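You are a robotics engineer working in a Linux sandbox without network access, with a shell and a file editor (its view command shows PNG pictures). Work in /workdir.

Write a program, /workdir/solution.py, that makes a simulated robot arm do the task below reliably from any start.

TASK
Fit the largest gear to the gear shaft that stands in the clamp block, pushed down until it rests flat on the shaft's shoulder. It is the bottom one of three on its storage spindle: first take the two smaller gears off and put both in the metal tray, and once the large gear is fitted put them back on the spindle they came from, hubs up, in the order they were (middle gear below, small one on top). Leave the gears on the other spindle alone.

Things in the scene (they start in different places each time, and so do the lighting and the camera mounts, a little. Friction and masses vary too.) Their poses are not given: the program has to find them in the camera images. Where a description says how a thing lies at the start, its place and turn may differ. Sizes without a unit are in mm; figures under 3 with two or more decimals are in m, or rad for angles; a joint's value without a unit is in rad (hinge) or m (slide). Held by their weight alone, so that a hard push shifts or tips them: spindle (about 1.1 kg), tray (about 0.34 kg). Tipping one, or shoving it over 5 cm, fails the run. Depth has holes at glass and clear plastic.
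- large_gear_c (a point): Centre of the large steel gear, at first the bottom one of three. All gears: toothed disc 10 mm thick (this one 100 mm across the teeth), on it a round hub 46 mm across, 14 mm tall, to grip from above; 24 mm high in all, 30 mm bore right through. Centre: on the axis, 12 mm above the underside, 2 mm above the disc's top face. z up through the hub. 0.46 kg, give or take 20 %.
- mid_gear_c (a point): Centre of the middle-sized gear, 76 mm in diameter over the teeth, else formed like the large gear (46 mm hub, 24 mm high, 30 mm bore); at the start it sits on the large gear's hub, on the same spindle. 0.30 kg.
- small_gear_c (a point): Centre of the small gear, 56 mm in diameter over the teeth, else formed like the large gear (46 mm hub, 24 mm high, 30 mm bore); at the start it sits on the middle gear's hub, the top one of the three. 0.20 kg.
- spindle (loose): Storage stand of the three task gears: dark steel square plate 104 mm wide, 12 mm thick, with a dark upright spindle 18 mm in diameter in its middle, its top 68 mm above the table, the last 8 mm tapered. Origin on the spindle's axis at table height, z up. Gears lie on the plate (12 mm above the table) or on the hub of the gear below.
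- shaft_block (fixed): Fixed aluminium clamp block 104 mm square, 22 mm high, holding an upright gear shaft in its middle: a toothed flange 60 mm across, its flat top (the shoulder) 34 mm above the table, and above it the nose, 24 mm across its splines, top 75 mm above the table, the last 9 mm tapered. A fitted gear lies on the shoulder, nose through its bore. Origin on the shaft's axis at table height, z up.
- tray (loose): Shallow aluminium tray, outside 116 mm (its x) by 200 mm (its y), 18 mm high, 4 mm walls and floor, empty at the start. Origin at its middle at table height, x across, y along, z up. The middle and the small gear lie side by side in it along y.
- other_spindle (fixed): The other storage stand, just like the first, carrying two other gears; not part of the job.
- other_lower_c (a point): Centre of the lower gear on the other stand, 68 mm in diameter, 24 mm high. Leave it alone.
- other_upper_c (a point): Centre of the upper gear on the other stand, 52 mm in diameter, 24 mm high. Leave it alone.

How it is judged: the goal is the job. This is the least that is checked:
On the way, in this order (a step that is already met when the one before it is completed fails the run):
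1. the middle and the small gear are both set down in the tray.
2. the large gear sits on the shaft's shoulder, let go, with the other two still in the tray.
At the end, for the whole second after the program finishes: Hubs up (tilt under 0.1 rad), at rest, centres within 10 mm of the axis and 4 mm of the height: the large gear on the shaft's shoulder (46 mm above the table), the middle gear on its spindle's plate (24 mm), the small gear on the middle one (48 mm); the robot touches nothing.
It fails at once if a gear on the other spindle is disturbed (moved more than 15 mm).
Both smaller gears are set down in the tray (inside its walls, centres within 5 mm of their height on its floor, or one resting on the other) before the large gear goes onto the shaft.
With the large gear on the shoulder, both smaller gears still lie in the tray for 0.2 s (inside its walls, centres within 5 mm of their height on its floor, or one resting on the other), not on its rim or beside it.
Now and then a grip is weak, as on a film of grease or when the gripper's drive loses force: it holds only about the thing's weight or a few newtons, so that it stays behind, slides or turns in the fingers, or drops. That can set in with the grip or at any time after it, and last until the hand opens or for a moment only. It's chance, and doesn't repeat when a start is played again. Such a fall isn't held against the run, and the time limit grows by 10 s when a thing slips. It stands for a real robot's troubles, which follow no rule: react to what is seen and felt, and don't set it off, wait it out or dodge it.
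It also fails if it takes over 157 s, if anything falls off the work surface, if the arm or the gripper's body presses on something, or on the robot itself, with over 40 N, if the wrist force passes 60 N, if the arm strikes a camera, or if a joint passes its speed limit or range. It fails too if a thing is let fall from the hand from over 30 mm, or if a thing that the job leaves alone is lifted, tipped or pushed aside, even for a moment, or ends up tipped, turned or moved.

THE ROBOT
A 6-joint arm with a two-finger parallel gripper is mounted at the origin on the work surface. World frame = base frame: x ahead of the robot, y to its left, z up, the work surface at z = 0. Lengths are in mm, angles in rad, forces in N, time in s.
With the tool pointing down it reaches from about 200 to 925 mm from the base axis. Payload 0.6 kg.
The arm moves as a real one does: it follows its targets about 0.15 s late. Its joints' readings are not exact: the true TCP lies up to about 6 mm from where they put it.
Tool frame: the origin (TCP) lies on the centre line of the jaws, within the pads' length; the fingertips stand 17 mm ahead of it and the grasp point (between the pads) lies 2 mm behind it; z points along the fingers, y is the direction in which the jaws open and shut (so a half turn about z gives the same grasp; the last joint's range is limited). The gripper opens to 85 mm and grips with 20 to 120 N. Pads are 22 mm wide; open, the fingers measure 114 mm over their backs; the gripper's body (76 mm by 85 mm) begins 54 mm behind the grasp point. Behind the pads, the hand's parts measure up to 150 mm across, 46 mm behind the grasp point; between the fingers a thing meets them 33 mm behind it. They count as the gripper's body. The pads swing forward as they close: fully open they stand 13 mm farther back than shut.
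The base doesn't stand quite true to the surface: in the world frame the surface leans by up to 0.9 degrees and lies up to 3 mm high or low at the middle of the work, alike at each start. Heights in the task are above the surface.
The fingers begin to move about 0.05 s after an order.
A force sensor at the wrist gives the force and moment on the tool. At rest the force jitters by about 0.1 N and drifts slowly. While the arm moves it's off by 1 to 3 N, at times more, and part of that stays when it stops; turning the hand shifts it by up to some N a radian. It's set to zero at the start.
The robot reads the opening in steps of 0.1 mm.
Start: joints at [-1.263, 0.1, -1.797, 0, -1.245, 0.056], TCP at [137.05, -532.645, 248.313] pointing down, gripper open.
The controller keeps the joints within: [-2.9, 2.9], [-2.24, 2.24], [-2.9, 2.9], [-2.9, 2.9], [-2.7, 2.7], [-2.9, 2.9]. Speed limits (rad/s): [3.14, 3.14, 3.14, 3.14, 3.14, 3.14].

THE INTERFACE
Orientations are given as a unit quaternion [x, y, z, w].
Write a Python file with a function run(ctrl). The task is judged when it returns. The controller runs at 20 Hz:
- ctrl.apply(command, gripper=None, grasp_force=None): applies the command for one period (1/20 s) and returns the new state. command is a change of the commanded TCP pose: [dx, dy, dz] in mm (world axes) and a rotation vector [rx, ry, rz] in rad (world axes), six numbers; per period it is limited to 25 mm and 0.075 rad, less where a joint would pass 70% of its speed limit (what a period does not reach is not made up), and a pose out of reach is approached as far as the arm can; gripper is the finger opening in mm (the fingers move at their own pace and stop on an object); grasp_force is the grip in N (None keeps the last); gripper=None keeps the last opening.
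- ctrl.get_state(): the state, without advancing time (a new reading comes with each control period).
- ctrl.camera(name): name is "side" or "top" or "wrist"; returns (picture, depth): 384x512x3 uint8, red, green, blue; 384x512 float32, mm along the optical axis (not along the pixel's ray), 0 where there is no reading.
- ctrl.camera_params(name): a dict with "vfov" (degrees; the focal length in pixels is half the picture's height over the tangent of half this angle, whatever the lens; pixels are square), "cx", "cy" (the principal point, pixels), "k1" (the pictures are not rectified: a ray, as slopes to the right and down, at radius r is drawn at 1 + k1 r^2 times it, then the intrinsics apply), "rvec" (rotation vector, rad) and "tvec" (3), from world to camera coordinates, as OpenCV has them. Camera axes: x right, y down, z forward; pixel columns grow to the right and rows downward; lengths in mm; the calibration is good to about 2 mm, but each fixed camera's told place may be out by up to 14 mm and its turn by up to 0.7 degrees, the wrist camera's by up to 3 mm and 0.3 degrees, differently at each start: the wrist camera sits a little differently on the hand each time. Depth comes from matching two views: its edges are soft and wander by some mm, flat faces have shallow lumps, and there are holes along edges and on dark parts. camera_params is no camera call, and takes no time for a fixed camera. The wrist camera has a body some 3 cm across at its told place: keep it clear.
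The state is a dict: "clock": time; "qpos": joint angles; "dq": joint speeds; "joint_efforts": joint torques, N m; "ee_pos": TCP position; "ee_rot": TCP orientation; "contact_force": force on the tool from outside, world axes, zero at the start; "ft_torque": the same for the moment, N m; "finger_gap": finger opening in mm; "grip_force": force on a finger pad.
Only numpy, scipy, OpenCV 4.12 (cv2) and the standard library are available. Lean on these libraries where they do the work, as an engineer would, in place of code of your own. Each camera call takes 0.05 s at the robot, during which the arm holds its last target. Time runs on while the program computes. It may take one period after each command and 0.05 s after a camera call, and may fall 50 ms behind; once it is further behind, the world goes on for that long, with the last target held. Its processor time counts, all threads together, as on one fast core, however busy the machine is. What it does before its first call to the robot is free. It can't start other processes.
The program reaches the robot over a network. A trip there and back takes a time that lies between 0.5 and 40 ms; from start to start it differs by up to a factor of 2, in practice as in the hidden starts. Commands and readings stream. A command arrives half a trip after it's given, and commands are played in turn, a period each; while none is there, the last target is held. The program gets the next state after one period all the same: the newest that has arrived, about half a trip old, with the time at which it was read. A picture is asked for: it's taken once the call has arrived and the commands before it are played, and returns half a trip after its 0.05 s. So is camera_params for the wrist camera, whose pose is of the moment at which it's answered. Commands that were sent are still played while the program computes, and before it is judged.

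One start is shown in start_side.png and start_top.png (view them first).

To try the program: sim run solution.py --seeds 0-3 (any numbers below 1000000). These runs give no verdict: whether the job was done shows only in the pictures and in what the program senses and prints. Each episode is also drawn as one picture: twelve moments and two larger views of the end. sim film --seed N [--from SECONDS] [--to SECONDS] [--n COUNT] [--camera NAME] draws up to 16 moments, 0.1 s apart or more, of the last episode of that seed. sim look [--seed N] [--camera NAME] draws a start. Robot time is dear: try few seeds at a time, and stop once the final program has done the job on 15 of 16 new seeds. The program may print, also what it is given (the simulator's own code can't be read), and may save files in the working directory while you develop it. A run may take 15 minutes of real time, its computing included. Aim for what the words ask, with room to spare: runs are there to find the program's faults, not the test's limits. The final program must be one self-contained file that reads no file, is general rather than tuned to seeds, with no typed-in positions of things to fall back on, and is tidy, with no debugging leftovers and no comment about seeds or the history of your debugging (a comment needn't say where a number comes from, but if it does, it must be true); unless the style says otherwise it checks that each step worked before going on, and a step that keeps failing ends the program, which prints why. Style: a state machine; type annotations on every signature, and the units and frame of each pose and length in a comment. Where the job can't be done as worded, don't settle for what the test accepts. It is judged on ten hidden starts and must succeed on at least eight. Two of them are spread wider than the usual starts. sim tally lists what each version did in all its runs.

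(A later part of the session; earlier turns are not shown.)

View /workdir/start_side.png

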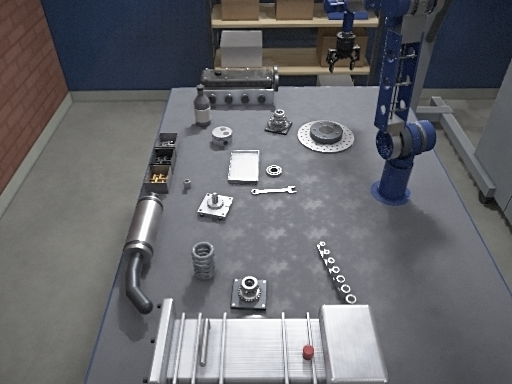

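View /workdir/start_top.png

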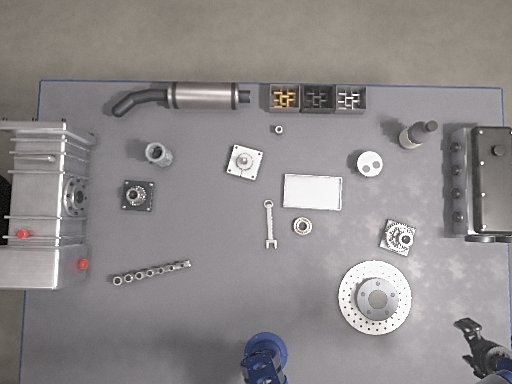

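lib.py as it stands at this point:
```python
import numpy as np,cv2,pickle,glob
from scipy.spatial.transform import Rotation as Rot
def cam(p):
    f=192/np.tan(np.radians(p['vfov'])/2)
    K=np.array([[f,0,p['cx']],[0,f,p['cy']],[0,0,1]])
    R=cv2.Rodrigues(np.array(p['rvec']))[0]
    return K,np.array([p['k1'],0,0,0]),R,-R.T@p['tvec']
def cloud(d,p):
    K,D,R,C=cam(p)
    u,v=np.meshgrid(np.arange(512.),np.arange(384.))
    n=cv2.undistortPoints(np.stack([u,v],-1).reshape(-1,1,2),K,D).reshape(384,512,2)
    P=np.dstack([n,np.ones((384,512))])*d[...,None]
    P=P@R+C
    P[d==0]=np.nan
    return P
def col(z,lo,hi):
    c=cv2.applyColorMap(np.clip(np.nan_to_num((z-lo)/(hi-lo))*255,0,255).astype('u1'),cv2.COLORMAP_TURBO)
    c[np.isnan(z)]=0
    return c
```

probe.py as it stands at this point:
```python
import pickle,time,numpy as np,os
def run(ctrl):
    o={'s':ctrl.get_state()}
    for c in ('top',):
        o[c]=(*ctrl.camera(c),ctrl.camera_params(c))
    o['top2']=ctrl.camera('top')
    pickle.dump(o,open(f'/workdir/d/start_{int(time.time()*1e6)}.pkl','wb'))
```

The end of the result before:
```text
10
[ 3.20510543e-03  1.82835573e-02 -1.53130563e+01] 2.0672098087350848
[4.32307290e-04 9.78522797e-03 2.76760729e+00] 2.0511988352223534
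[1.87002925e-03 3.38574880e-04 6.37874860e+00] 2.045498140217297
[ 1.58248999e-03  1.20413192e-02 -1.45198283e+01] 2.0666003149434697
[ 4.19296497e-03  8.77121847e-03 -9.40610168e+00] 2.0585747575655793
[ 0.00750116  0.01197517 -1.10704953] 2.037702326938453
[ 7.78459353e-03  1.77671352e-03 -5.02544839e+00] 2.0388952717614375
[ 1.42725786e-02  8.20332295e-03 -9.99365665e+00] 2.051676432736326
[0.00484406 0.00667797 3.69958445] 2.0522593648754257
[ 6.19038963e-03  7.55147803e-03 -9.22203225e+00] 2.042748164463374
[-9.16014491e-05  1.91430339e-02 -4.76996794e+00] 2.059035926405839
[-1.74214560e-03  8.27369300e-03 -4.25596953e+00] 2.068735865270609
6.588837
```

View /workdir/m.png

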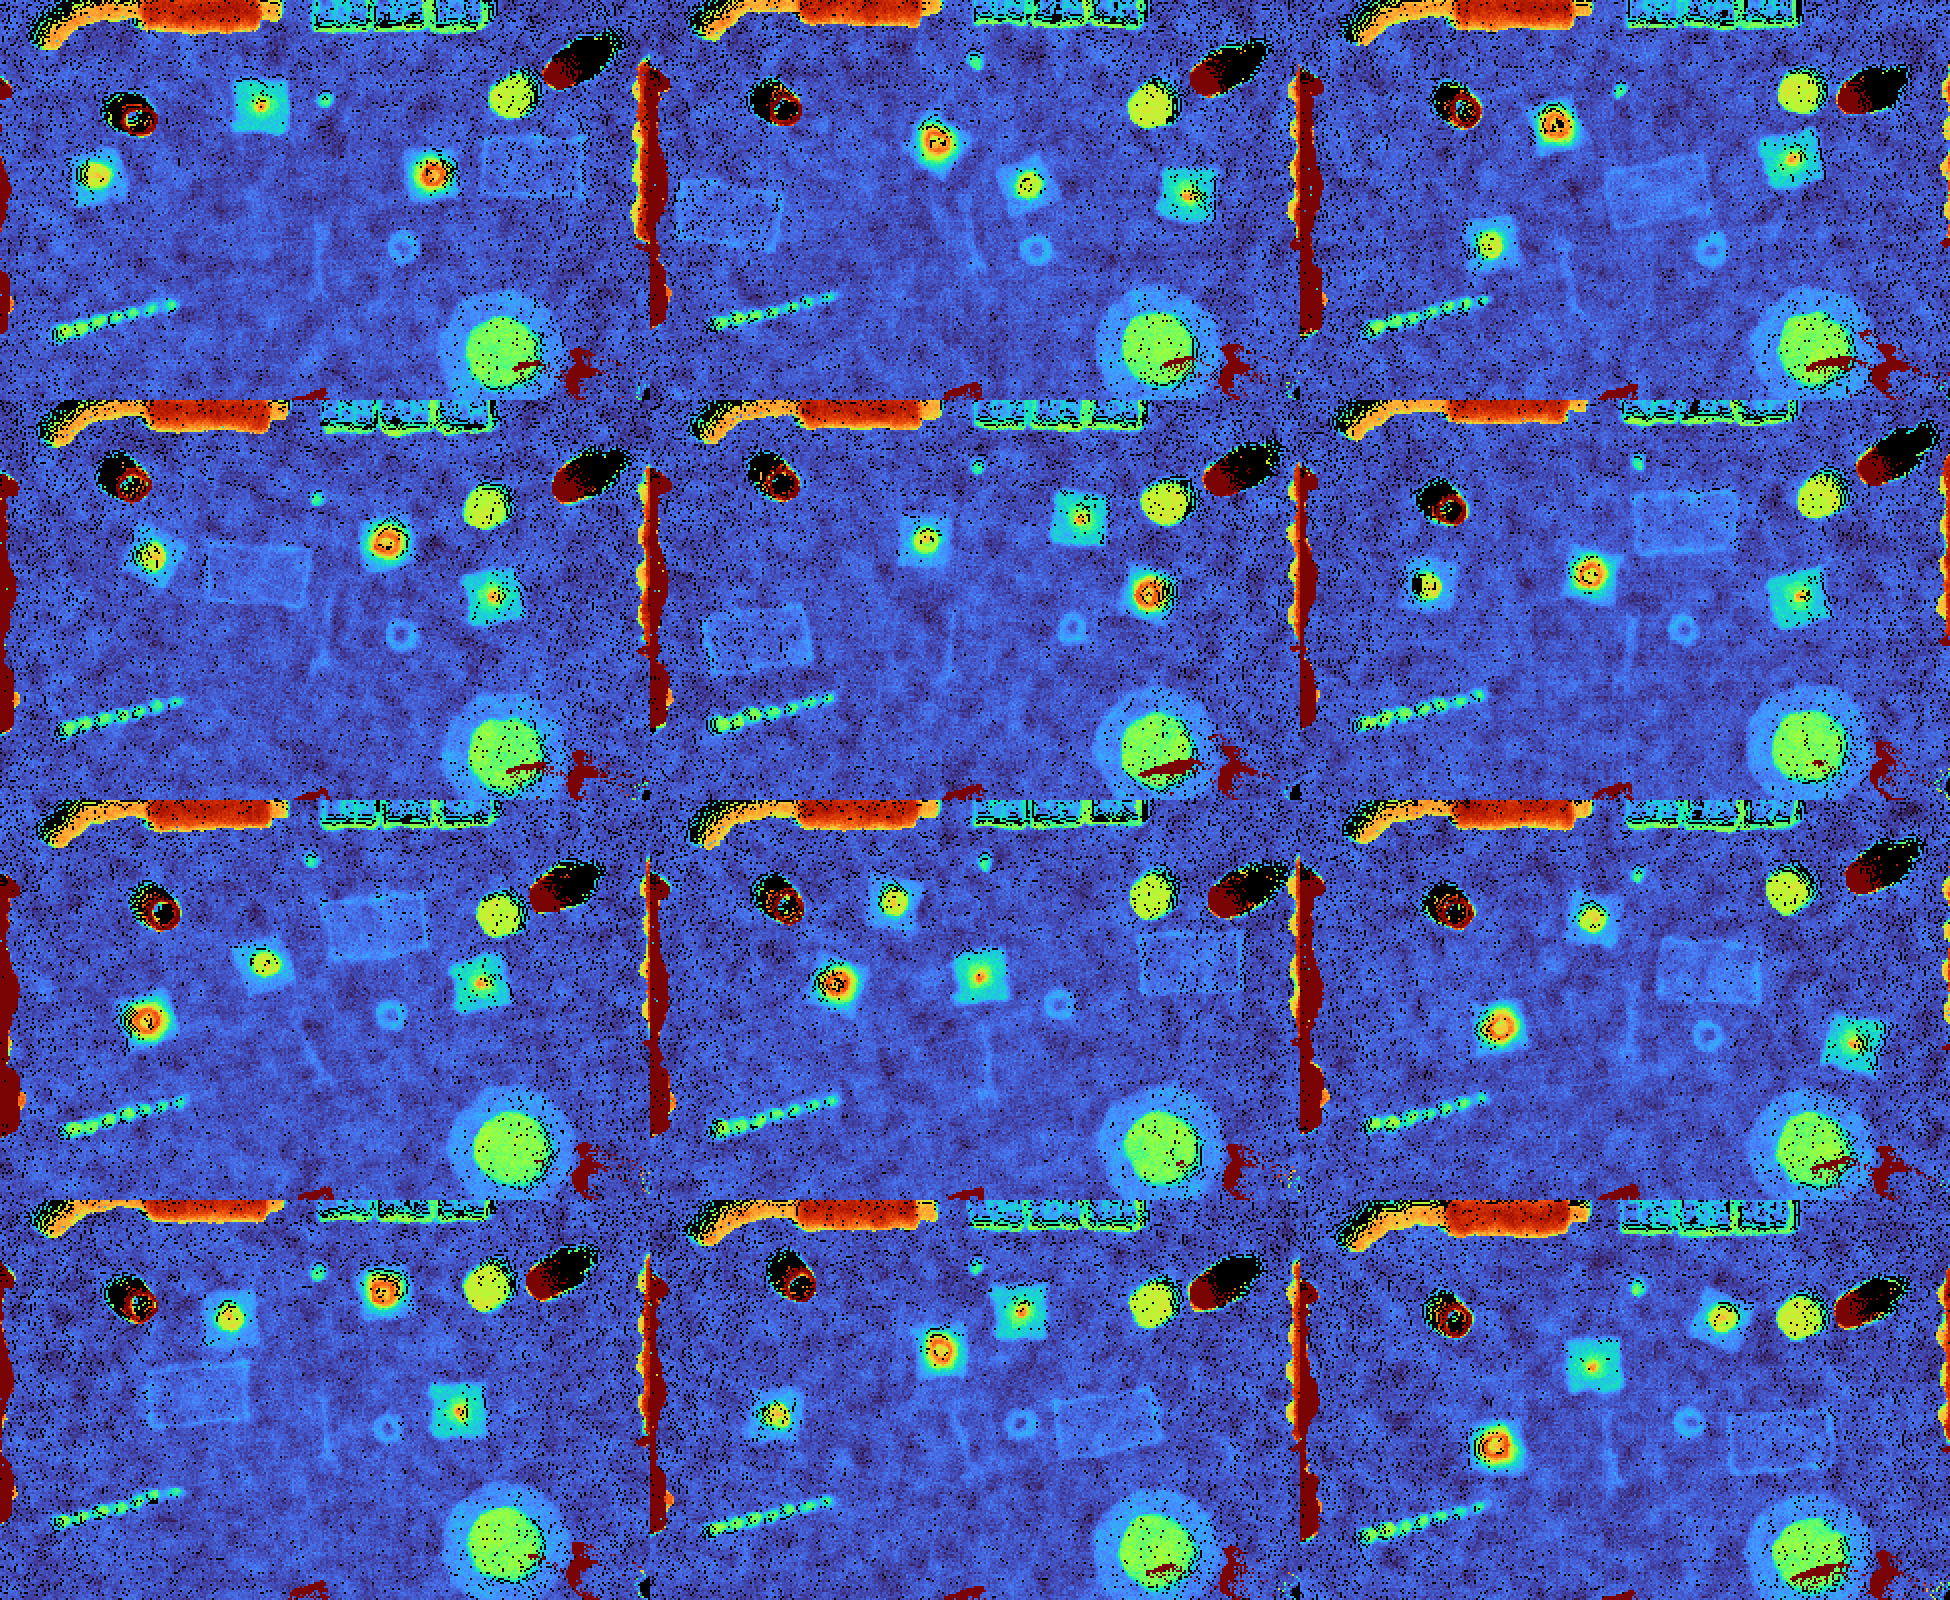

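```bash
cd /workdir; cat > t2.py <<'E'
from lib import *
from scipy import ndimage as ni
import time
CELL=4.;X0,Y0=100.,-700.;NX,NY=215,351
def survey(o):
    d=np.stack([o['top'][1],o['top2'][1]]); n=(d>0).sum(0); d=d.sum(0)/np.maximum(n,1)
    P=cloud(d,o['top'][2]); rgb=o['top'][0]
    m=(P[...,0]>150)&(P[...,0]<850)&(abs(P[...,1])<600)&(abs(P[...,2])<40)
    Q=P[m][::5]; A=np.c_[Q[:,:2],np.ones(len(Q))]; w=np.ones(len(Q),bool)
    for t in (15,10,6,5,4,4):
        c=np.linalg.lstsq(A[w],Q[w,2],rcond=None)[0]; w=abs(A@c-Q[:,2])<t
    P=P[np.isfinite(P[...,0])]
    h=P[:,2]-(P[:,0]*c[0]+P[:,1]*c[1]+c[2])
    i=((P[:,0]-X0)/CELL).round().astype(int); j=((P[:,1]-Y0)/CELL).round().astype(int)
    k=(i>=0)&(i<NX)&(j>=0)&(j<NY)
    H=np.full((NX,NY),-999.); np.maximum.at(H,(i[k],j[k]),h[k])
    idx=ni.distance_transform_edt(H==-999,return_distances=False,return_indices=True)
    H=np.clip(H[tuple(idx)],-30,400).astype('f4')
    K,D,R,C=cam(o['top'][2])
    x,y=np.meshgrid(X0+CELL*np.arange(NX),Y0+CELL*np.arange(NY),indexing='ij')
    W=np.stack([x,y,c[0]*x+c[1]*y+c[2]+10],-1); q=(W-C)@R.T; n=q[...,:2]/q[...,2:]; n=n*(1+D[0]*(n**2).sum(-1,keepdims=True))
    uv=(n*K[0,0]+K[:2,2]).astype('f4')
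    G=cv2.remap(cv2.cvtColor(rgb,cv2.COLOR_RGB2GRAY),uv,None,cv2.INTER_LINEAR).astype('f4')
    return H,G
PROF={'stack':[(9,68),(15,68),(23,84),(28,70),(38,46),(50,22),(58,12)],'shaft':[(12,72),(30,34),(58,22)],'other':[(15,64),(23,60),(26,46),(34,22),(58,12)]}
def find(H,prof):
    g=np.arange(-19,20)*CELL; r=np.hypot(*np.meshgrid(g,g))
    T=np.zeros_like(r)
    for R,h in prof[::-1]: T[r<=R]=h
    T=cv2.GaussianBlur(T,(0,0),1.).astype('f4'); M=(r<=76).astype('f4')
    Hc=np.minimum(H,130)
    S=cv2.filter2D(Hc*Hc,-1,M)-2*cv2.filter2D(Hc,-1,M*T)+(M*T*T).sum()
    return np.sqrt(np.maximum(S,0)/M.sum())
def peaks(S,n=3):
    S=S.copy();o=[]
    for _ in range(n):
        i,j=np.unravel_index(S.argmin(),S.shape); o.append((int(X0+i*CELL),int(Y0+j*CELL),round(float(S[i,j]),1))); S[max(i-15,0):i+15,max(j-15,0):j+15]=1e9
    return o
def tray(H,G):
    g=np.arange(-34,35)*CELL; x,y=np.meshgrid(g,g,indexing='ij'); best=np.full(H.shape,-1e9,'f4'); ang=np.zeros(H.shape)
    L=np.log(G+10); gx=cv2.Sobel(L,-1,0,1)/8; gy=cv2.Sobel(L,-1,1,0)/8
    Hc=np.clip(H,-4,10); tall=(H>24).astype('f4')
    for a in np.radians(np.arange(-90,90,6)):
        u=x*np.cos(a)+y*np.sin(a); v=-x*np.sin(a)+y*np.cos(a)
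        e=np.maximum(abs(u)-58,abs(v)-100)
        f=lambda I,m: cv2.filter2D(I,-1,(m/m.sum()).astype('f4'))
        k=((e>-8)&(e<1)); out=(e>6)&(e<18); ins=e<-10
        Kh=k/k.sum()-.6*out/out.sum()-.4*ins/ins.sum()
        s1=cv2.filter2D(Hc,-1,Kh.astype('f4'))
        eu=np.minimum(abs(gx*np.cos(a)+gy*np.sin(a)),.06)/.06; ev=np.minimum(abs(-gx*np.sin(a)+gy*np.cos(a)),.06)/.06
        eu=eu.astype('f4');ev=ev.astype('f4')
        s2=(f(eu,(abs(abs(u)-57)<4)&(abs(v)<100))+f(ev,(abs(abs(v)-99)<4)&(abs(u)<58)))/2-f(np.maximum(eu,ev),ins)
        s=s1/4+s2-5*f(tall,e<0)
        m=s>best; best[m]=s[m]; ang[m]=a
    return best,ang
if __name__=='__main__':
  r=[]
  for f in sorted(glob.glob('d/start*')):
    o=pickle.load(open(f,'rb')); t=time.time(); H,G=survey(o)
    im=cv2.cvtColor(G.astype('u1'),cv2.COLOR_GRAY2BGR)
    for k,cc in zip(PROF,[(0,0,255),(0,255,0),(255,0,0)]):
        p=peaks(find(H,PROF[k]),2); print(k,p,end=' '); cv2.circle(im,(int((p[0][1]-Y0)/CELL),int((p[0][0]-X0)/CELL)),16,cc)
    b,a=tray(H,G); p=peaks(-b*10,2); i,j=int((p[0][0]-X0)/CELL),int((p[0][1]-Y0)/CELL)
    cv2.polylines(im,[cv2.boxPoints(((j,i),(50,29),-np.degrees(a[i,j]))).round().astype('i4')],True,(0,255,255))
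    print(p,round(time.time()-t,2)); r.append(cv2.resize(im[::-1,::-1],None,fx=1.6,fy=1.6))
  cv2.imwrite('m.png',np.vstack([np.hstack(r[i:i+3]) for i in range(0,12,3)]))
E
python3 t2.py
```

View /workdir/m.png

```text
stack [(548, -216, 5.0), (704, -372, 12.3)] shaft [(688, 124, 5.3), (544, 456, 8.1)] other [(544, 456, 5.4), (688, 124, 9.2)] [(564, -420, -19.7), (564, -356, -9.7)] 4.38
stack [(612, 76, 6.1), (688, -356, 11.0)] shaft [(508, -428, 5.6), (528, -108, 8.4)] other [(528, -108, 5.0), (508, -428, 8.8)] [(468, 488, -20.8), (456, -40, -6.5)] 4.45
stack [(648, 136, 5.2), (716, -348, 11.4)] shaft [(576, -336, 6.0), (408, 264, 7.8)] other [(408, 268, 5.1), (576, -336, 9.1)] [(516, -68, -16.0), (408, -92, -6.9)] 4.27
stack [(616, -128, 5.2), (684, -324, 11.1)] shaft [(504, -340, 5.5), (588, 340, 8.6)] other [(584, 344, 5.6), (508, -340, 9.0)] [(548, 132, -17.9), (556, 216, -8.1)] 4.57
stack [(508, -352, 5.6), (692, -388, 11.7)] shaft [(660, -212, 5.3), (620, 96, 7.7)] other [(616, 96, 5.1), (660, -216, 8.9)] [(420, 432, -21.1), (428, 360, -7.7)] 4.36
stack [(548, 68, 5.8), (704, -392, 11.4)] shaft [(504, -348, 6.0), (528, 388, 8.4)] other [(528, 392, 4.7), (504, -348, 9.8)] [(652, -124, -19.2), (688, 28, -7.3)] 4.28
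stack [(456, 356, 5.7), (660, -344, 13.8)] shaft [(532, -316, 5.4), (568, 116, 8.2)] other [(568, 116, 5.0), (532, -316, 9.0)] [(644, -104, -18.0), (464, -44, -6.4)] 4.45
stack [(528, 272, 4.9), (708, -356, 11.3)] shaft [(544, -12, 5.2), (692, 160, 8.4)] other [(696, 160, 5.0), (548, -12, 8.6)] [(572, -436, -20.4), (888, -440, -7.9)] 4.41
stack [(444, 248, 5.4), (720, -332, 10.6)] shaft [(412, -460, 5.7), (660, 60, 8.9)] other [(660, 64, 5.5), (412, -460, 9.5)] [(556, -172, -17.8), (556, -112, -7.7)] 4.63
stack [(716, -120, 4.8), (724, -328, 12.4)] shaft [(476, -272, 5.5), (660, 188, 7.8)] other [(660, 188, 4.8), (476, -272, 9.3)] [(508, 252, -19.5), (416, 88, -6.4)] 4.4
stack [(596, 64, 6.2), (692, -356, 11.5)] shaft [(676, -96, 5.7), (468, 396, 8.0)] other [(468, 396, 4.7), (676, -96, 8.6)] [(452, -268, -20.4), (440, -208, -9.4)] 4.47
stack [(404, 256, 5.2), (664, -348, 12.1)] shaft [(568, 60, 5.8), (660, -196, 8.5)] other [(660, -196, 5.1), (568, 60, 9.7)] [(416, -316, -18.7), (408, -248, -8.2)] 4.18
```

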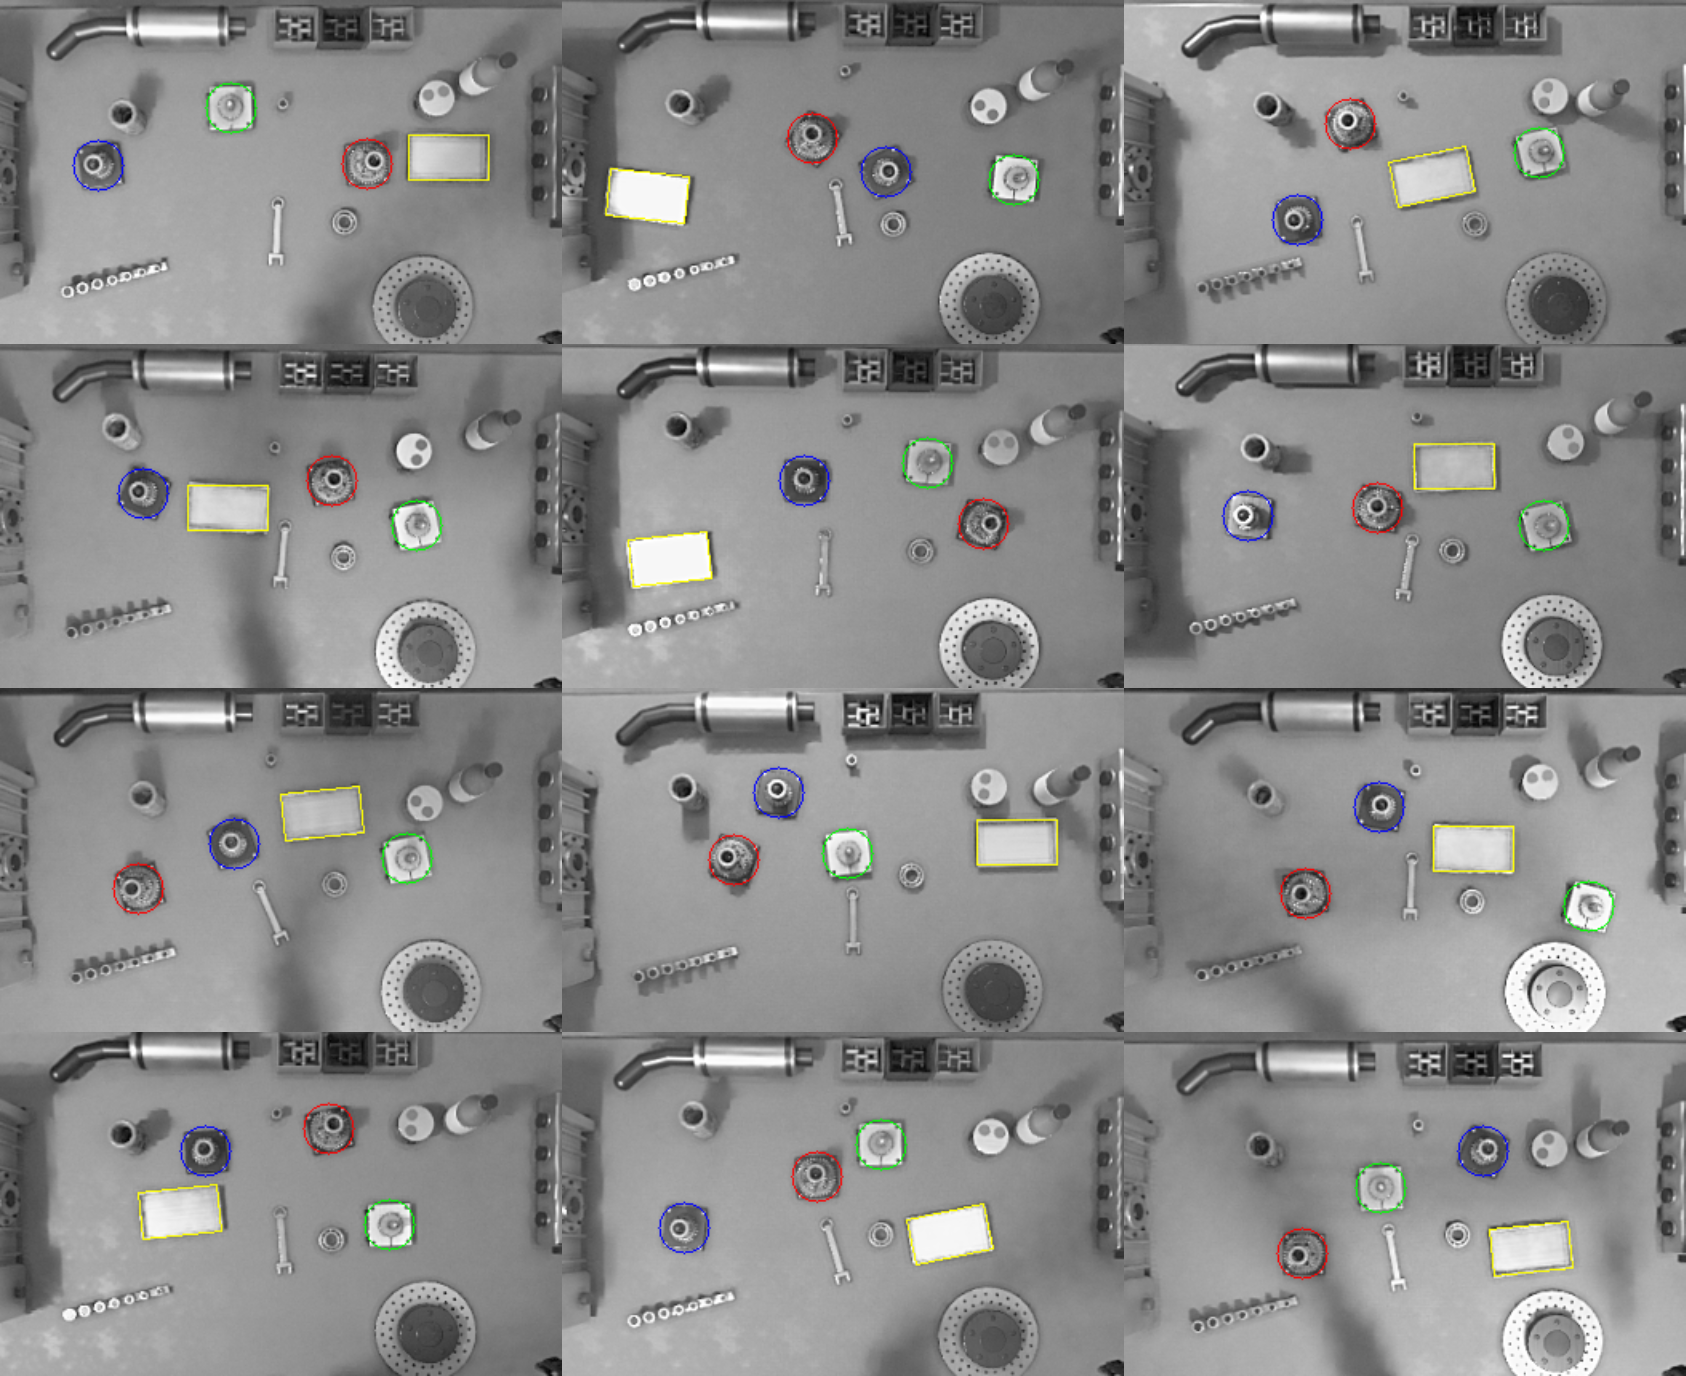

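```bash
cd /workdir; python3 - <<'E'
src=open('lib.py').read()+open('t2.py').read().split("if __name__")[0].replace('from lib import *','')
src=src.replace('np.arange(-90,90,6)','np.arange(-18,19,12)')
src+='''
def run(ctrl):
    o={}
    o['top']=(*ctrl.camera('top'),ctrl.camera_params('top')); o['top2']=ctrl.camera('top')
    H,G=survey(o)
    st=peaks(find(H,PROF['stack']))[0]; sh=peaks(find(H,PROF['shaft']))[0]; tr=peaks(-tray(H,G)[0])[0]
    s=ctrl.get_state(); S={'p':s['ee_pos'].copy(),'R':Rot.from_quat(s['ee_rot'])}; log=[]; pics=[]
    def ap(d,**k):
        s=ctrl.apply(d,**k); S['p']=S['p']+d[:3]; S['R']=Rot.from_rotvec(d[3:])*S['R']; log.append((S['p'].copy(),s)); return s
    def wait(n,**k):
        for _ in range(n): s=ap(np.zeros(6),**k)
        return s
    def mv(p,yaw=0,v=300):
        R=Rot.from_euler('xz',[np.pi,yaw]); d=np.r_[np.array(p)-S['p'],(R*S['R'].inv()).as_rotvec()]
        n=int(max(np.linalg.norm(d[:3])/v*20*1.57,np.linalg.norm(d[3:])/.06*1.57,8))+1
        u=np.diff((1-np.cos(np.linspace(0,np.pi,n+1)))/2)
        for k in u: ap(d*k)
        s=wait(8); print('err',np.round(s['ee_pos']-p,2),np.round((Rot.from_quat(s['ee_rot'])*R.inv()).as_rotvec(),4),np.round(s['contact_force'],1),np.round(s['qpos'],2),s['clock'])
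    def pic(n):
        pics.append((n,*ctrl.camera('wrist'),ctrl.camera_params('wrist'),wait(1)))
    mv([350,-400,280],-.8)
    mv([tr[0],tr[1],250]); mv([tr[0]-20,tr[1],130]); pic('tray')
    mv([tr[0],tr[1],200]);
    mv([sh[0],sh[1],200]); mv([sh[0]-20,sh[1],130]); pic('shaft'); mv([sh[0],sh[1],110]); pic('shaft2'); mv([sh[0],sh[1],200])
    mv([st[0],st[1],200]); mv([st[0]-20,st[1],140]); pic('stack'); pic('stack');  mv([st[0],st[1],120]); pic('stack2')
    mv([st[0],st[1],140],1.4); pic('stack90');mv([st[0],st[1],140],-1.4); pic('stack-90')
    wait(20,gripper=46); pic('g46'); wait(20,gripper=0); pic('g0')
    mv([tr[0],tr[1],200]); mv([tr[0],tr[1],45])
    f0=wait(2)['contact_force'][2]
    for i in range(100):
        s=ap(np.array([0,0,-.4,0,0,0]))
        if s['contact_force'][2]-f0>5: break
    wait(10); mv([tr[0],tr[1],100])
    pickle.dump((log,pics,st,sh,tr),open(f'/workdir/d/w_{int(time.time()*1e6)}.pkl','wb'))
'''
open('probe2.py','w').write(src)
E
sim run probe2.py --seeds 2; python3 -c "
from lib import *
log,pics,*_=pickle.load(open(sorted(glob.glob('d/w_*'))[-1],'rb'))
for c,s in log[-50:-15]: print(round(s['clock'],2),c.round(1),s['ee_pos'].round(2),s['contact_force'].round(1))
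r=[np.vstack([p[1][...,::-1],col(cloud(p[2],p[3])[...,2],-10,100)]) for p in pics]
cv2.imwrite('m.png',np.vstack([np.hstack([r[i] for i in (0,1,2,3)]),np.hstack([r[i] for i in (5,6,8,9)])]))
"
```

View /workdir/m.png

```text
seed 2: ran (34.08 s, 0.42 s of it while the program computed)
  peaks (forces smoothed over 0.04 s; joint_speed as a share of its limit): {'wrist_N': 8.14, 'joint_speed': 0.44}
  printed:
    err [-0.46 -0.24  0.22] [-0.0003 -0.0004 -0.001 ] [0.1 0.2 0. ] [-0.79  0.04 -1.8   0.   -1.3   0.01] 2.2833
    err [-0.27 -0.49  0.49] [-0.     -0.0008 -0.0008] [0.1 1.5 0.2] [-0.14  0.34 -1.51  0.   -1.29 -0.14] 4.8333
    err [0.58 0.1  1.11] [-0.0002 -0.0017  0.0003] [-0.1  1.   0.2] [-0.15  0.4  -1.67  0.   -1.07 -0.15] 5.8833
    err [-0.6  -0.18 -0.6 ] [ 0.0002  0.0006 -0.0002] [0.1 1.3 0.1] [-0.14  0.37 -1.56  0.   -1.21 -0.14] 6.85
    err [0.15 0.52 0.56] [-0.0004 -0.0007  0.001 ] [ 0.   1.2 -0. ] [-0.55  0.27 -1.7   0.   -1.18 -0.55] 8.7
    err [ 0.52 -0.27  0.99] [-0.0007 -0.0014  0.0002] [-0.4  1.4  0.1] [-0.57  0.3  -1.8   0.   -1.04 -0.57] 9.55
    err [-0.09  0.01  0.32] [ 0.0001 -0.0006 -0.0001] [-0.2  1.3 -0.3] [-0.55  0.36 -1.77  0.   -1.01 -0.55] 10.5167
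    err [-0.34  0.2  -0.67] [ 0.0008  0.0004 -0.0001] [-0.4  1.2 -0.1] [-0.55  0.27 -1.7   0.   -1.18 -0.55] 11.5333
    err [-0.03 -0.57  0.27] [-0.     -0.0006 -0.0009] [-0.   1.3 -0.1] [ 0.18  0.14 -1.85 -0.   -1.15  0.18] 14.1333
    err [0.52 0.07 0.86] [ 0.0001 -0.0014  0.    ] [-0.6  1.4  0.1] [ 0.19  0.17 -1.94 -0.   -1.03  0.19] 14.9833
    err [-0.12 -0.03  0.33] [-0.0001 -0.0005  0.    ] [-0.5  1.8  0.4] [ 0.18  0.23 -1.91 -0.   -1.    0.18] 16.075
    err [-0.01 -0.09  0.15] [ 0.0003  0.     -0.0001] [-1.8  1.7  0.4] [ 0.18  0.21 -1.9   0.   -1.04 -1.22] 18.4417
    err [ 0.05 -0.32  0.45] [-0.0004 -0.0003 -0.0006] [-0.  -0.5 -0.1] [ 0.18  0.21 -1.9  -0.   -1.04  1.58] 22.6583
    err [-0.1   0.21  0.29] [-0.0007 -0.0004  0.0006] [-0.4  1.4 -0.1] [-0.14  0.37 -1.56 -0.   -1.21 -0.14] 27.2667
    err [ 0.4  -0.12  1.15] [-0.0001 -0.0018 -0.0001] [-0.1  1.2  0. ] [-0.14  0.53 -1.66  0.   -0.94 -0.14] 28.5167
    err [-0.57  0.01 -0.92] [ 0.0003  0.001  -0.0001] [-0.5  1.4 -0.1] [-0.14  0.47 -1.64  0.   -1.03 -0.14] 32.7667
seed 2 drawn, picture: /workdir/pics/film_13_2.png
1 run
30.32 [ 652.  -124.    31.4] [ 651.99 -124.04   32.8 ] [-0.2  1.4 -0.1]
30.37 [ 652. -124.   31.] [ 651.98 -124.03   32.43] [-0.4  1.4  0.1]
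30.42 [ 652.  -124.    30.6] [ 651.99 -124.04   32.02] [-0.3  1.5  0. ]
30.47 [ 652.  -124.    30.2] [ 651.97 -124.05   31.62] [-0.5  1.2  0.1]
30.52 [ 652.  -124.    29.8] [ 651.97 -124.04   31.2 ] [-0.5  1.5  0.2]
30.57 [ 652.  -124.    29.4] [ 651.96 -124.06   30.81] [-0.3  1.2 -0.4]
30.62 [ 652. -124.   29.] [ 651.99 -124.06   30.44] [-0.7  1.4 -0.1]
30.67 [ 652.  -124.    28.6] [ 652.   -124.06   30.04] [-0.6  1.4  0.2]
30.72 [ 652.  -124.    28.2] [ 651.99 -124.04   29.64] [-0.8  1.2  0. ]
30.77 [ 652.  -124.    27.8] [ 651.99 -124.06   29.24] [-0.2  1.3  0.1]
30.82 [ 652.  -124.    27.4] [ 651.98 -124.05   28.82] [-0.3  1.2  0.2]
30.87 [ 652. -124.   27.] [ 651.99 -124.02   28.41] [-0.5  1.3  0.1]
30.92 [ 652.  -124.    26.6] [ 651.97 -124.05   28.03] [-0.3  1.1 -0. ]
30.97 [ 652.  -124.    26.2] [ 651.99 -124.05   27.64] [-0.6  1.   0.2]
31.02 [ 652.  -124.    25.8] [ 651.98 -124.07   27.23] [-0.2  1.   0.1]
31.07 [ 652.  -124.    25.4] [ 651.98 -124.05   26.83] [-0.2  1.4 -0.3]
31.12 [ 652. -124.   25.] [ 651.97 -124.04   26.42] [-0.1  1.2  0.1]
31.17 [ 652.  -124.    24.6] [ 651.95 -124.06   26.01] [-0.3  1.2 -0.1]
31.22 [ 652.  -124.    24.2] [ 651.99 -124.04   25.64] [-0.4  1.2 -0.1]
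31.27 [ 652.  -124.    23.8] [ 651.97 -124.05   25.22] [ 0.   1.4 -0.2]
31.32 [ 652.  -124.    23.4] [ 651.98 -124.07   24.83] [-0.2  0.9  0.1]
31.37 [ 652. -124.   23.] [ 651.99 -124.06   24.44] [-0.2  1.5  0.1]
31.42 [ 652.  -124.    22.6] [ 652.01 -124.06   24.22] [-1.9  2.   5.2]
31.47 [ 652.  -124.    22.6] [ 652.   -124.07   24.22] [-1.6  2.2  5.5]
31.52 [ 652.  -124.    22.6] [ 652.   -124.05   24.21] [-2.3  2.1  7. ]
31.57 [ 652.  -124.    22.6] [ 652.02 -124.02   24.2 ] [-2.8  2.4  7.3]
31.62 [ 652.  -124.    22.6] [ 652.01 -124.04   24.18] [-3.   2.4  7.4]
31.67 [ 652.  -124.    22.6] [ 652.   -124.03   24.2 ] [-2.8  2.2  7.5]
31.72 [ 652.  -124.    22.6] [ 652.03 -124.05   24.22] [-3.   2.3  7.4]
31.77 [ 652.  -124.    22.6] [ 651.99 -124.03   24.19] [-3.   2.4  7.5]
31.82 [ 652.  -124.    22.6] [ 652.01 -124.05   24.18] [-2.9  2.3  7.5]
31.87 [ 652.  -124.    22.6] [ 652.01 -124.05   24.19] [-3.1  2.5  7.6]
31.92 [ 652.  -124.    22.6] [ 652.   -124.06   24.2 ] [-3.   2.4  7.4]
31.97 [ 652.  -124.    24.9] [ 652.01 -124.05   24.2 ] [-3.3  2.5  7.6]
32.02 [ 652.  -124.    31.7] [ 652.01 -124.03   24.23] [-2.3  2.2  6. ]
```

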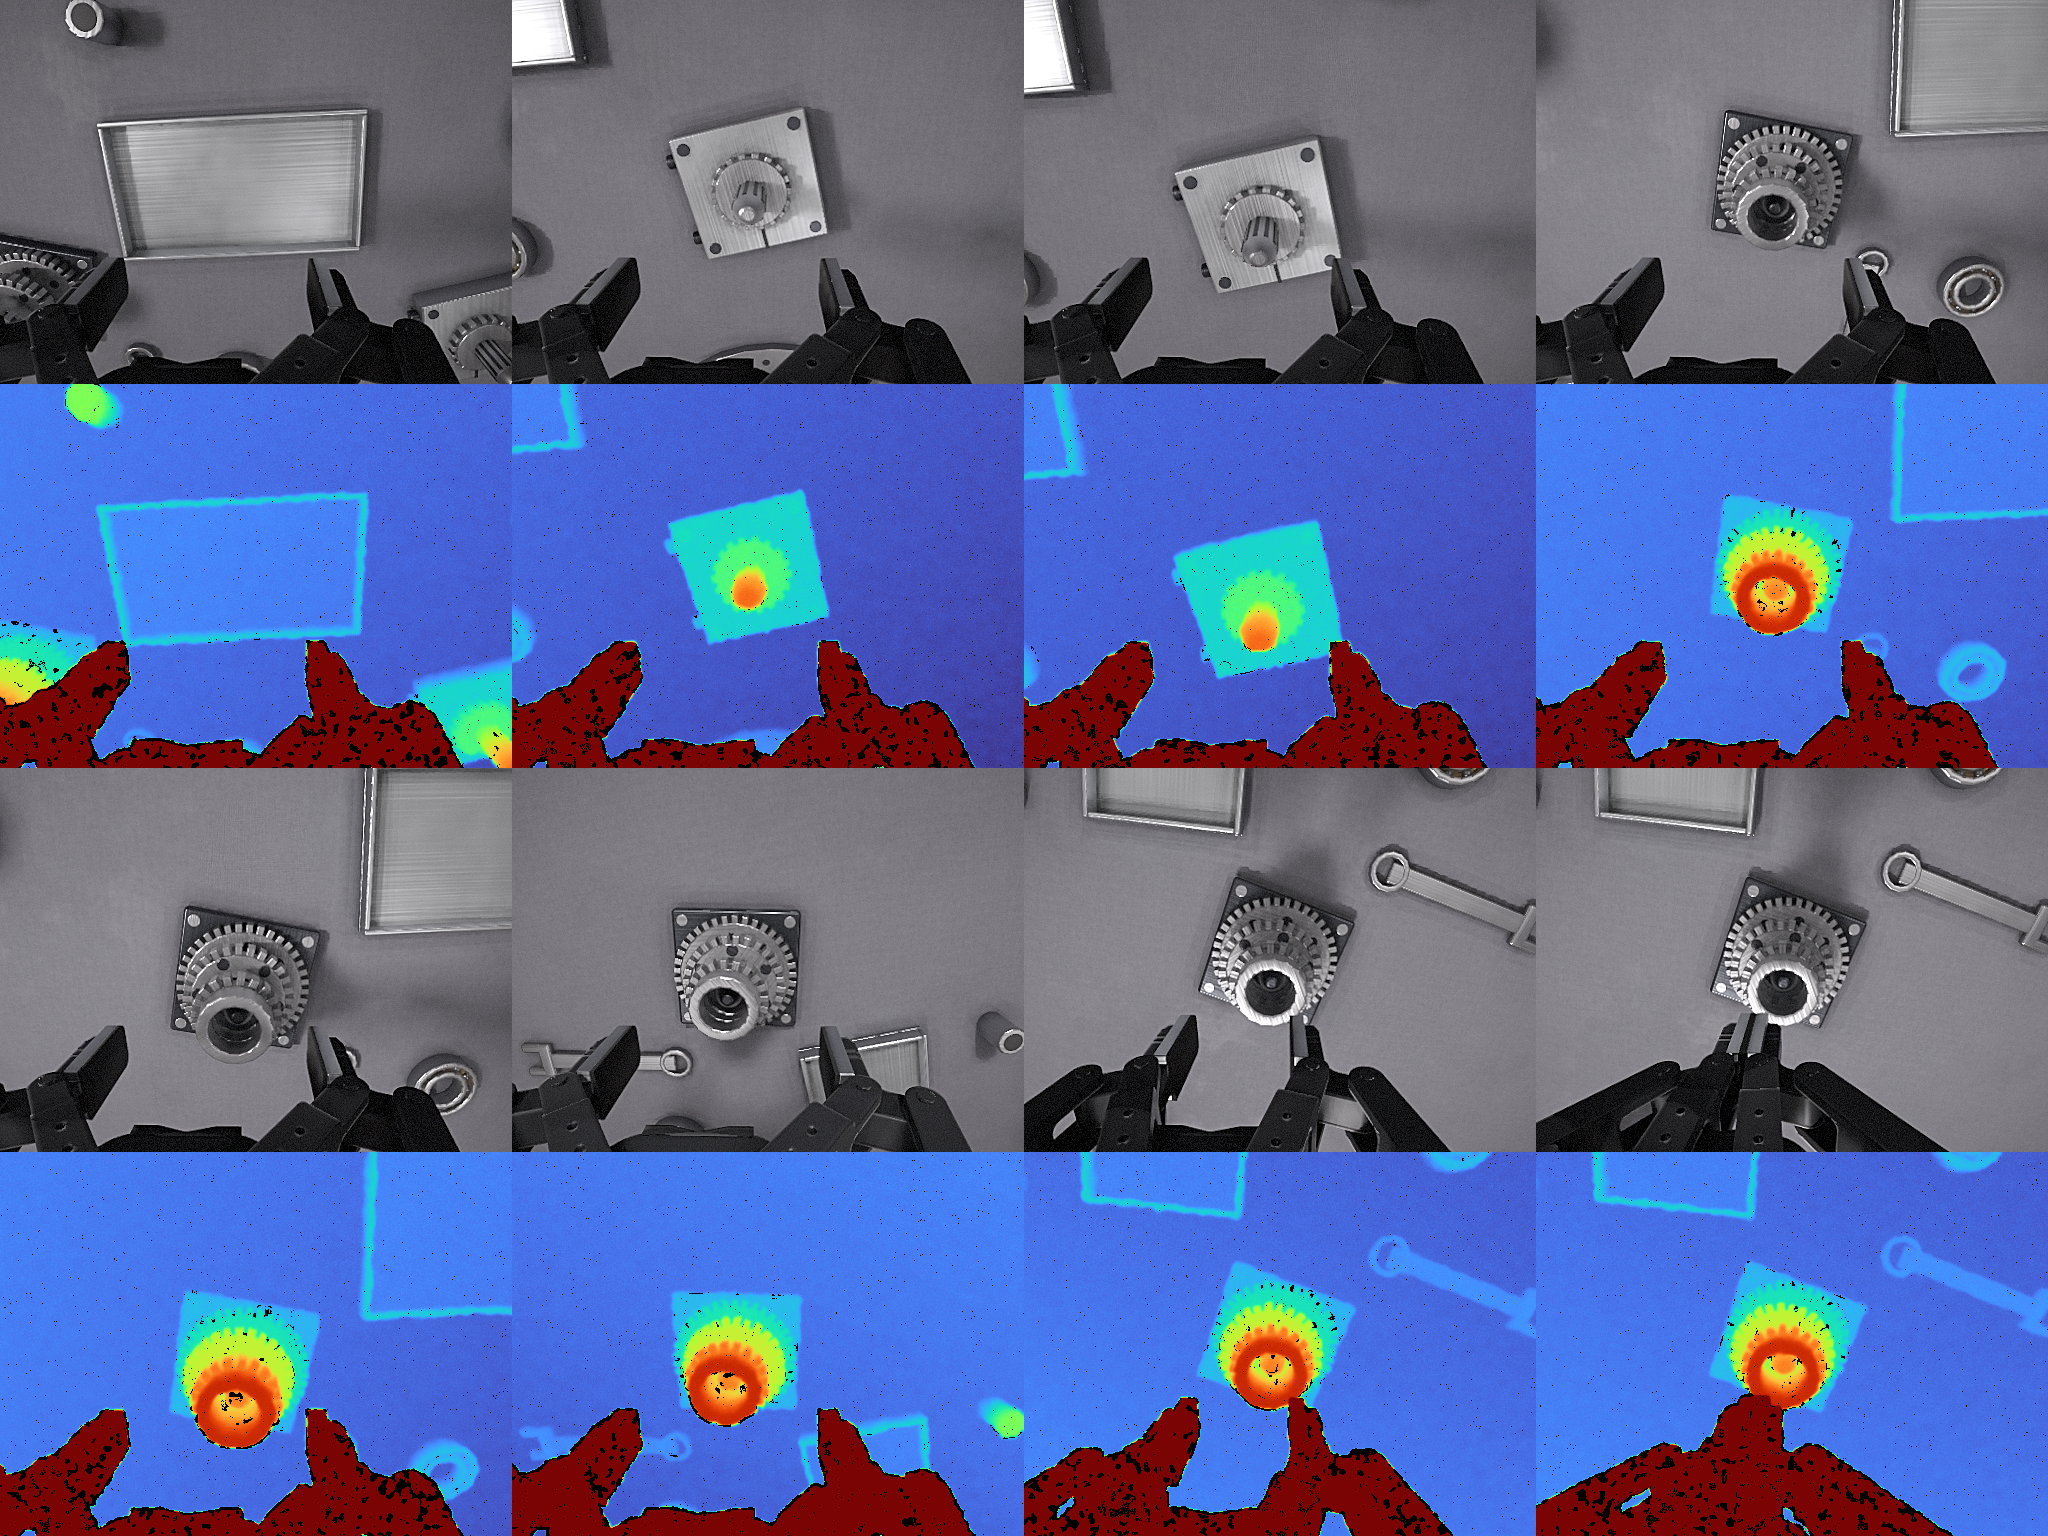

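```bash
cd /workdir; cat > t3.py <<'E'
from lib import *
from scipy.optimize import least_squares
log,pics,st,sh,tr=pickle.load(open(sorted(glob.glob('d/w_*'))[-1],'rb'))
print(st,sh,tr)
ims=[]
for n,rgb,d,p,s in pics:
    P=cloud(d,p); Q=P[np.isfinite(P[...,0])]
    T=Q[abs(Q[:,2])<10][::7]; c0=s['ee_pos'][:2]; A=np.c_[T[:,:2]-c0,np.ones(len(T))]; w=np.ones(len(T),bool)
    for t in (4,2,1.5,1.2,1.2):
        c=np.linalg.lstsq(A[w],T[w,2],rcond=None)[0]; w=abs(A@c-T[:,2])<t
    h=Q[:,2]-(Q[:,:2]-c0)@c[:2]-c[2]
    print(n,'plane',c.round(4),np.std((A@c-T[:,2])[w]).round(2),end=' ')
    tgt=np.array((tr if n=='tray' else sh if n[:2]=='sh' else st)[:2])
    near=np.linalg.norm(Q[:,:2]-tgt,axis=1)<45
    for z in ((4,) if n=='tray' else (22,34,74) if n[:2]=='sh' else (84,46,22)):
        m=near&(abs(h-z)<3); print(z,np.median(h[m]).round(2),Q[m,:2].mean(0).round(1),end=' ')
    print()
    i=((Q[:,:2]-tgt)*3+240).round().astype(int); k=((i>=0)&(i<480)).all(1)&(h<95); H=np.full((480,480),np.nan); o=np.argsort(h[k]); 
    im=np.zeros((480,480,3),'u1')
    for a in (0,1):
      for b in (0,1): H[np.minimum(i[k][o,0]+a,479),np.minimum(i[k][o,1]+b,479)]=h[k][o]
    ims.append(col(H,-5,90)[::-1,::-1])
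    R=Rot.from_quat(s['ee_rot']); L=R.inv().apply(Q-s['ee_pos']); F=L[(L[:,2]<25)&(L[:,2]>-40)]
    if n in('tray','g46','g0'):
        H=np.zeros((480,480,3),'u1')
        for q in F:
            cv2.circle(H,(int(q[1]*4+240),int(q[2]*4+170)),0,(255,255,255)); cv2.circle(H,(int(q[1]*4+240),int(-q[0]*4+380)),0,(0,255,255))
        cv2.line(H,(240,0),(240,480),(0,0,255));cv2.line(H,(0,170),(480,170),(0,0,255));cv2.line(H,(0,380),(480,380),(0,0,255))
        ims.append(H); print(s['finger_gap'])
cv2.imwrite('m.png',np.vstack([np.hstack([ims[i] for i in r]) for r in ((0,2,3,4),(7,1,10,12))]))
E
python3 t3.py
```

View /workdir/m.png

```text
(548, 68, 5.8) (504, -348, 6.0) (652, -124, -1.8)
tray plane [0.0072 0.011  4.154 ] 0.57 4 3.78 [ 652.5 -124.1] 
85.41
shaft plane [0.0085 0.0097 1.0349] 0.57 22 21.81 [ 515.9 -345.1] 34 33.6 [ 499.2 -354. ] 74 73.87 [ 494.  -353.6] 
shaft2 plane [0.0086 0.0096 1.2626] 0.55 22 21.68 [ 517.2 -345.1] 34 33.68 [ 500.9 -354. ] 74 73.79 [ 494.6 -353.5] 
stack plane [0.0063 0.0115 4.6577] 0.56 84 83.13 [537.4  61.6] 46 45.35 [555.5  60.7] 22 21.52 [568.2  63.3] 
stack plane [0.0065 0.0114 4.7012] 0.57 84 83.12 [537.1  61.7] 46 45.33 [555.5  60.4] 22 21.5 [568.   62.8] 
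stack2 plane [0.0068 0.0112 4.9501] 0.56 84 83.09 [537.6  61.3] 46 45.25 [556.7  61.3] 22 21.47 [568.6  62.7] 
stack90 plane [0.008  0.0125 5.0575] 0.57 84 83.11 [537.4  63.1] 46 45.31 [549.1  77.4] 22 21.48 [555.7  86.1] 
stack-90 plane [0.0052 0.0128 4.986 ] 0.57 84 83.13 [537.5  61.3] 46 45.4 [543.7  47. ] 22 21.64 [562.6  39.1] 
g46 plane [0.0052 0.0129 4.9776] 0.57 84 83.17 [537.6  61.4] 46 45.39 [544.1  47.3] 22 21.77 [562.5  39.1] 
45.989999999999995
g0 plane [0.0052 0.0129 4.986 ] 0.57 84 83.1 [536.7  60.1] 46 45.39 [544.4  46.9] 22 21.72 [562.1  38.8] 
0.0
```

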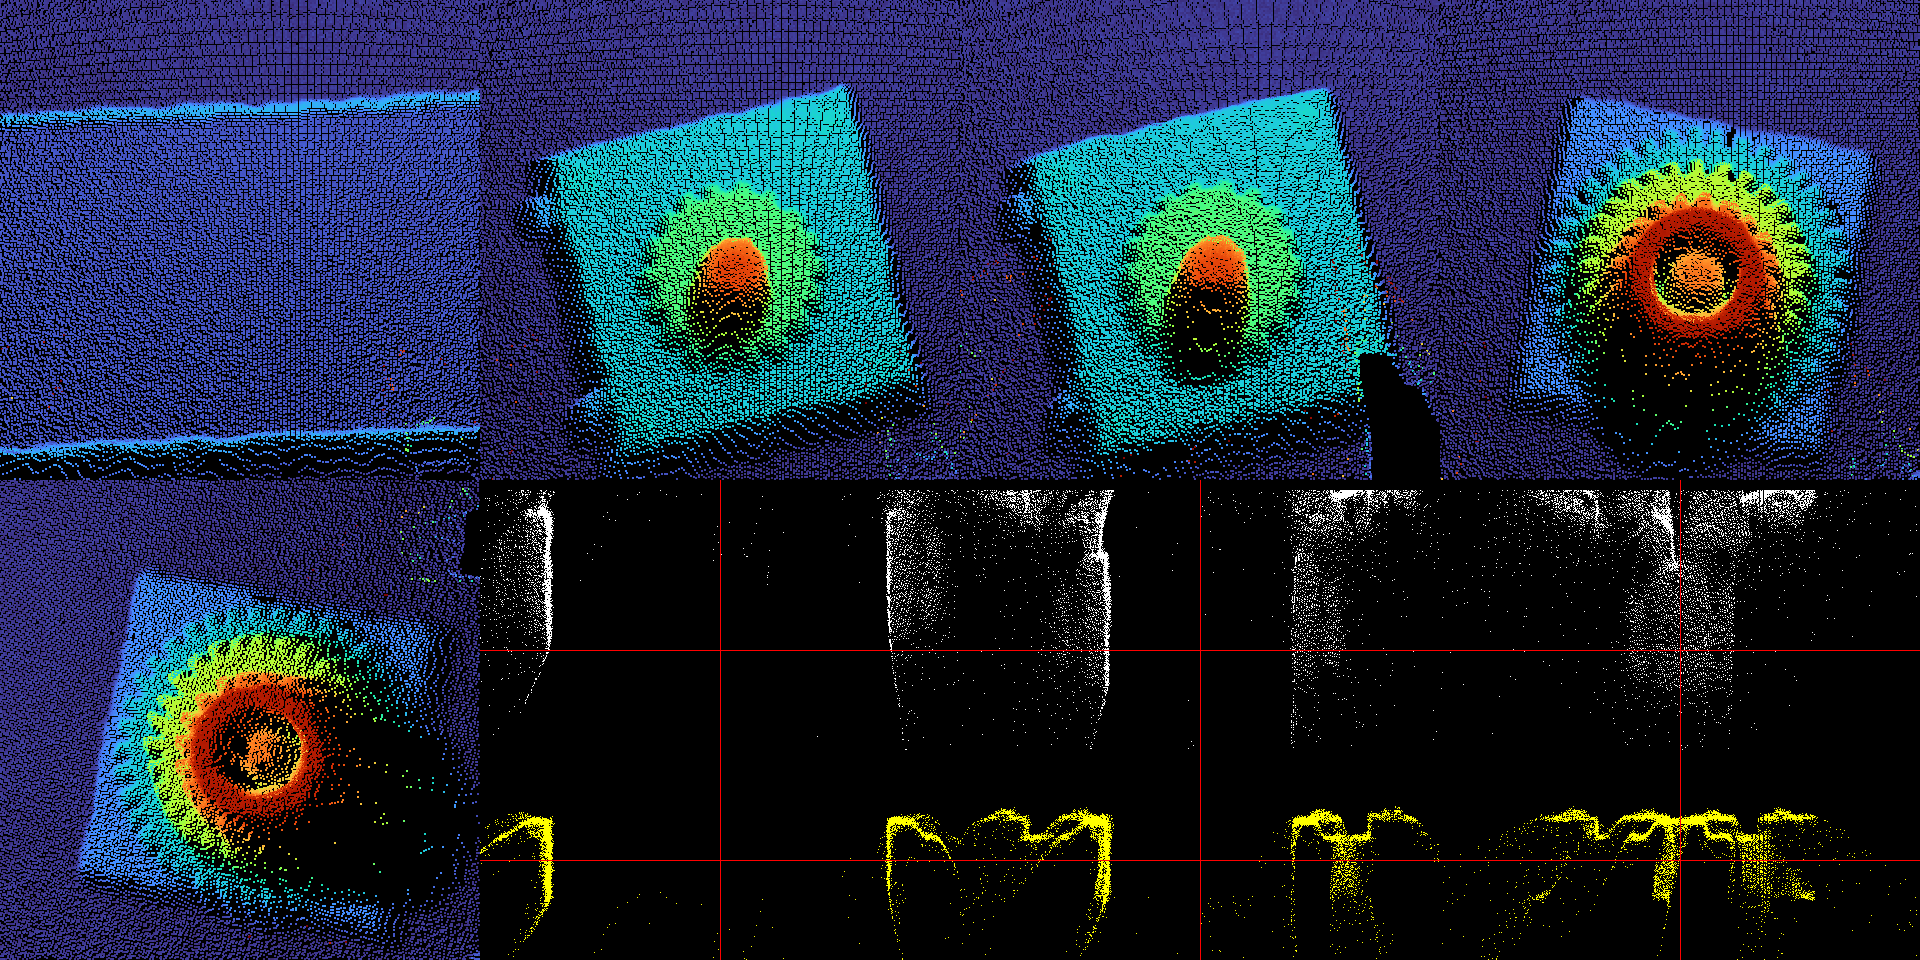

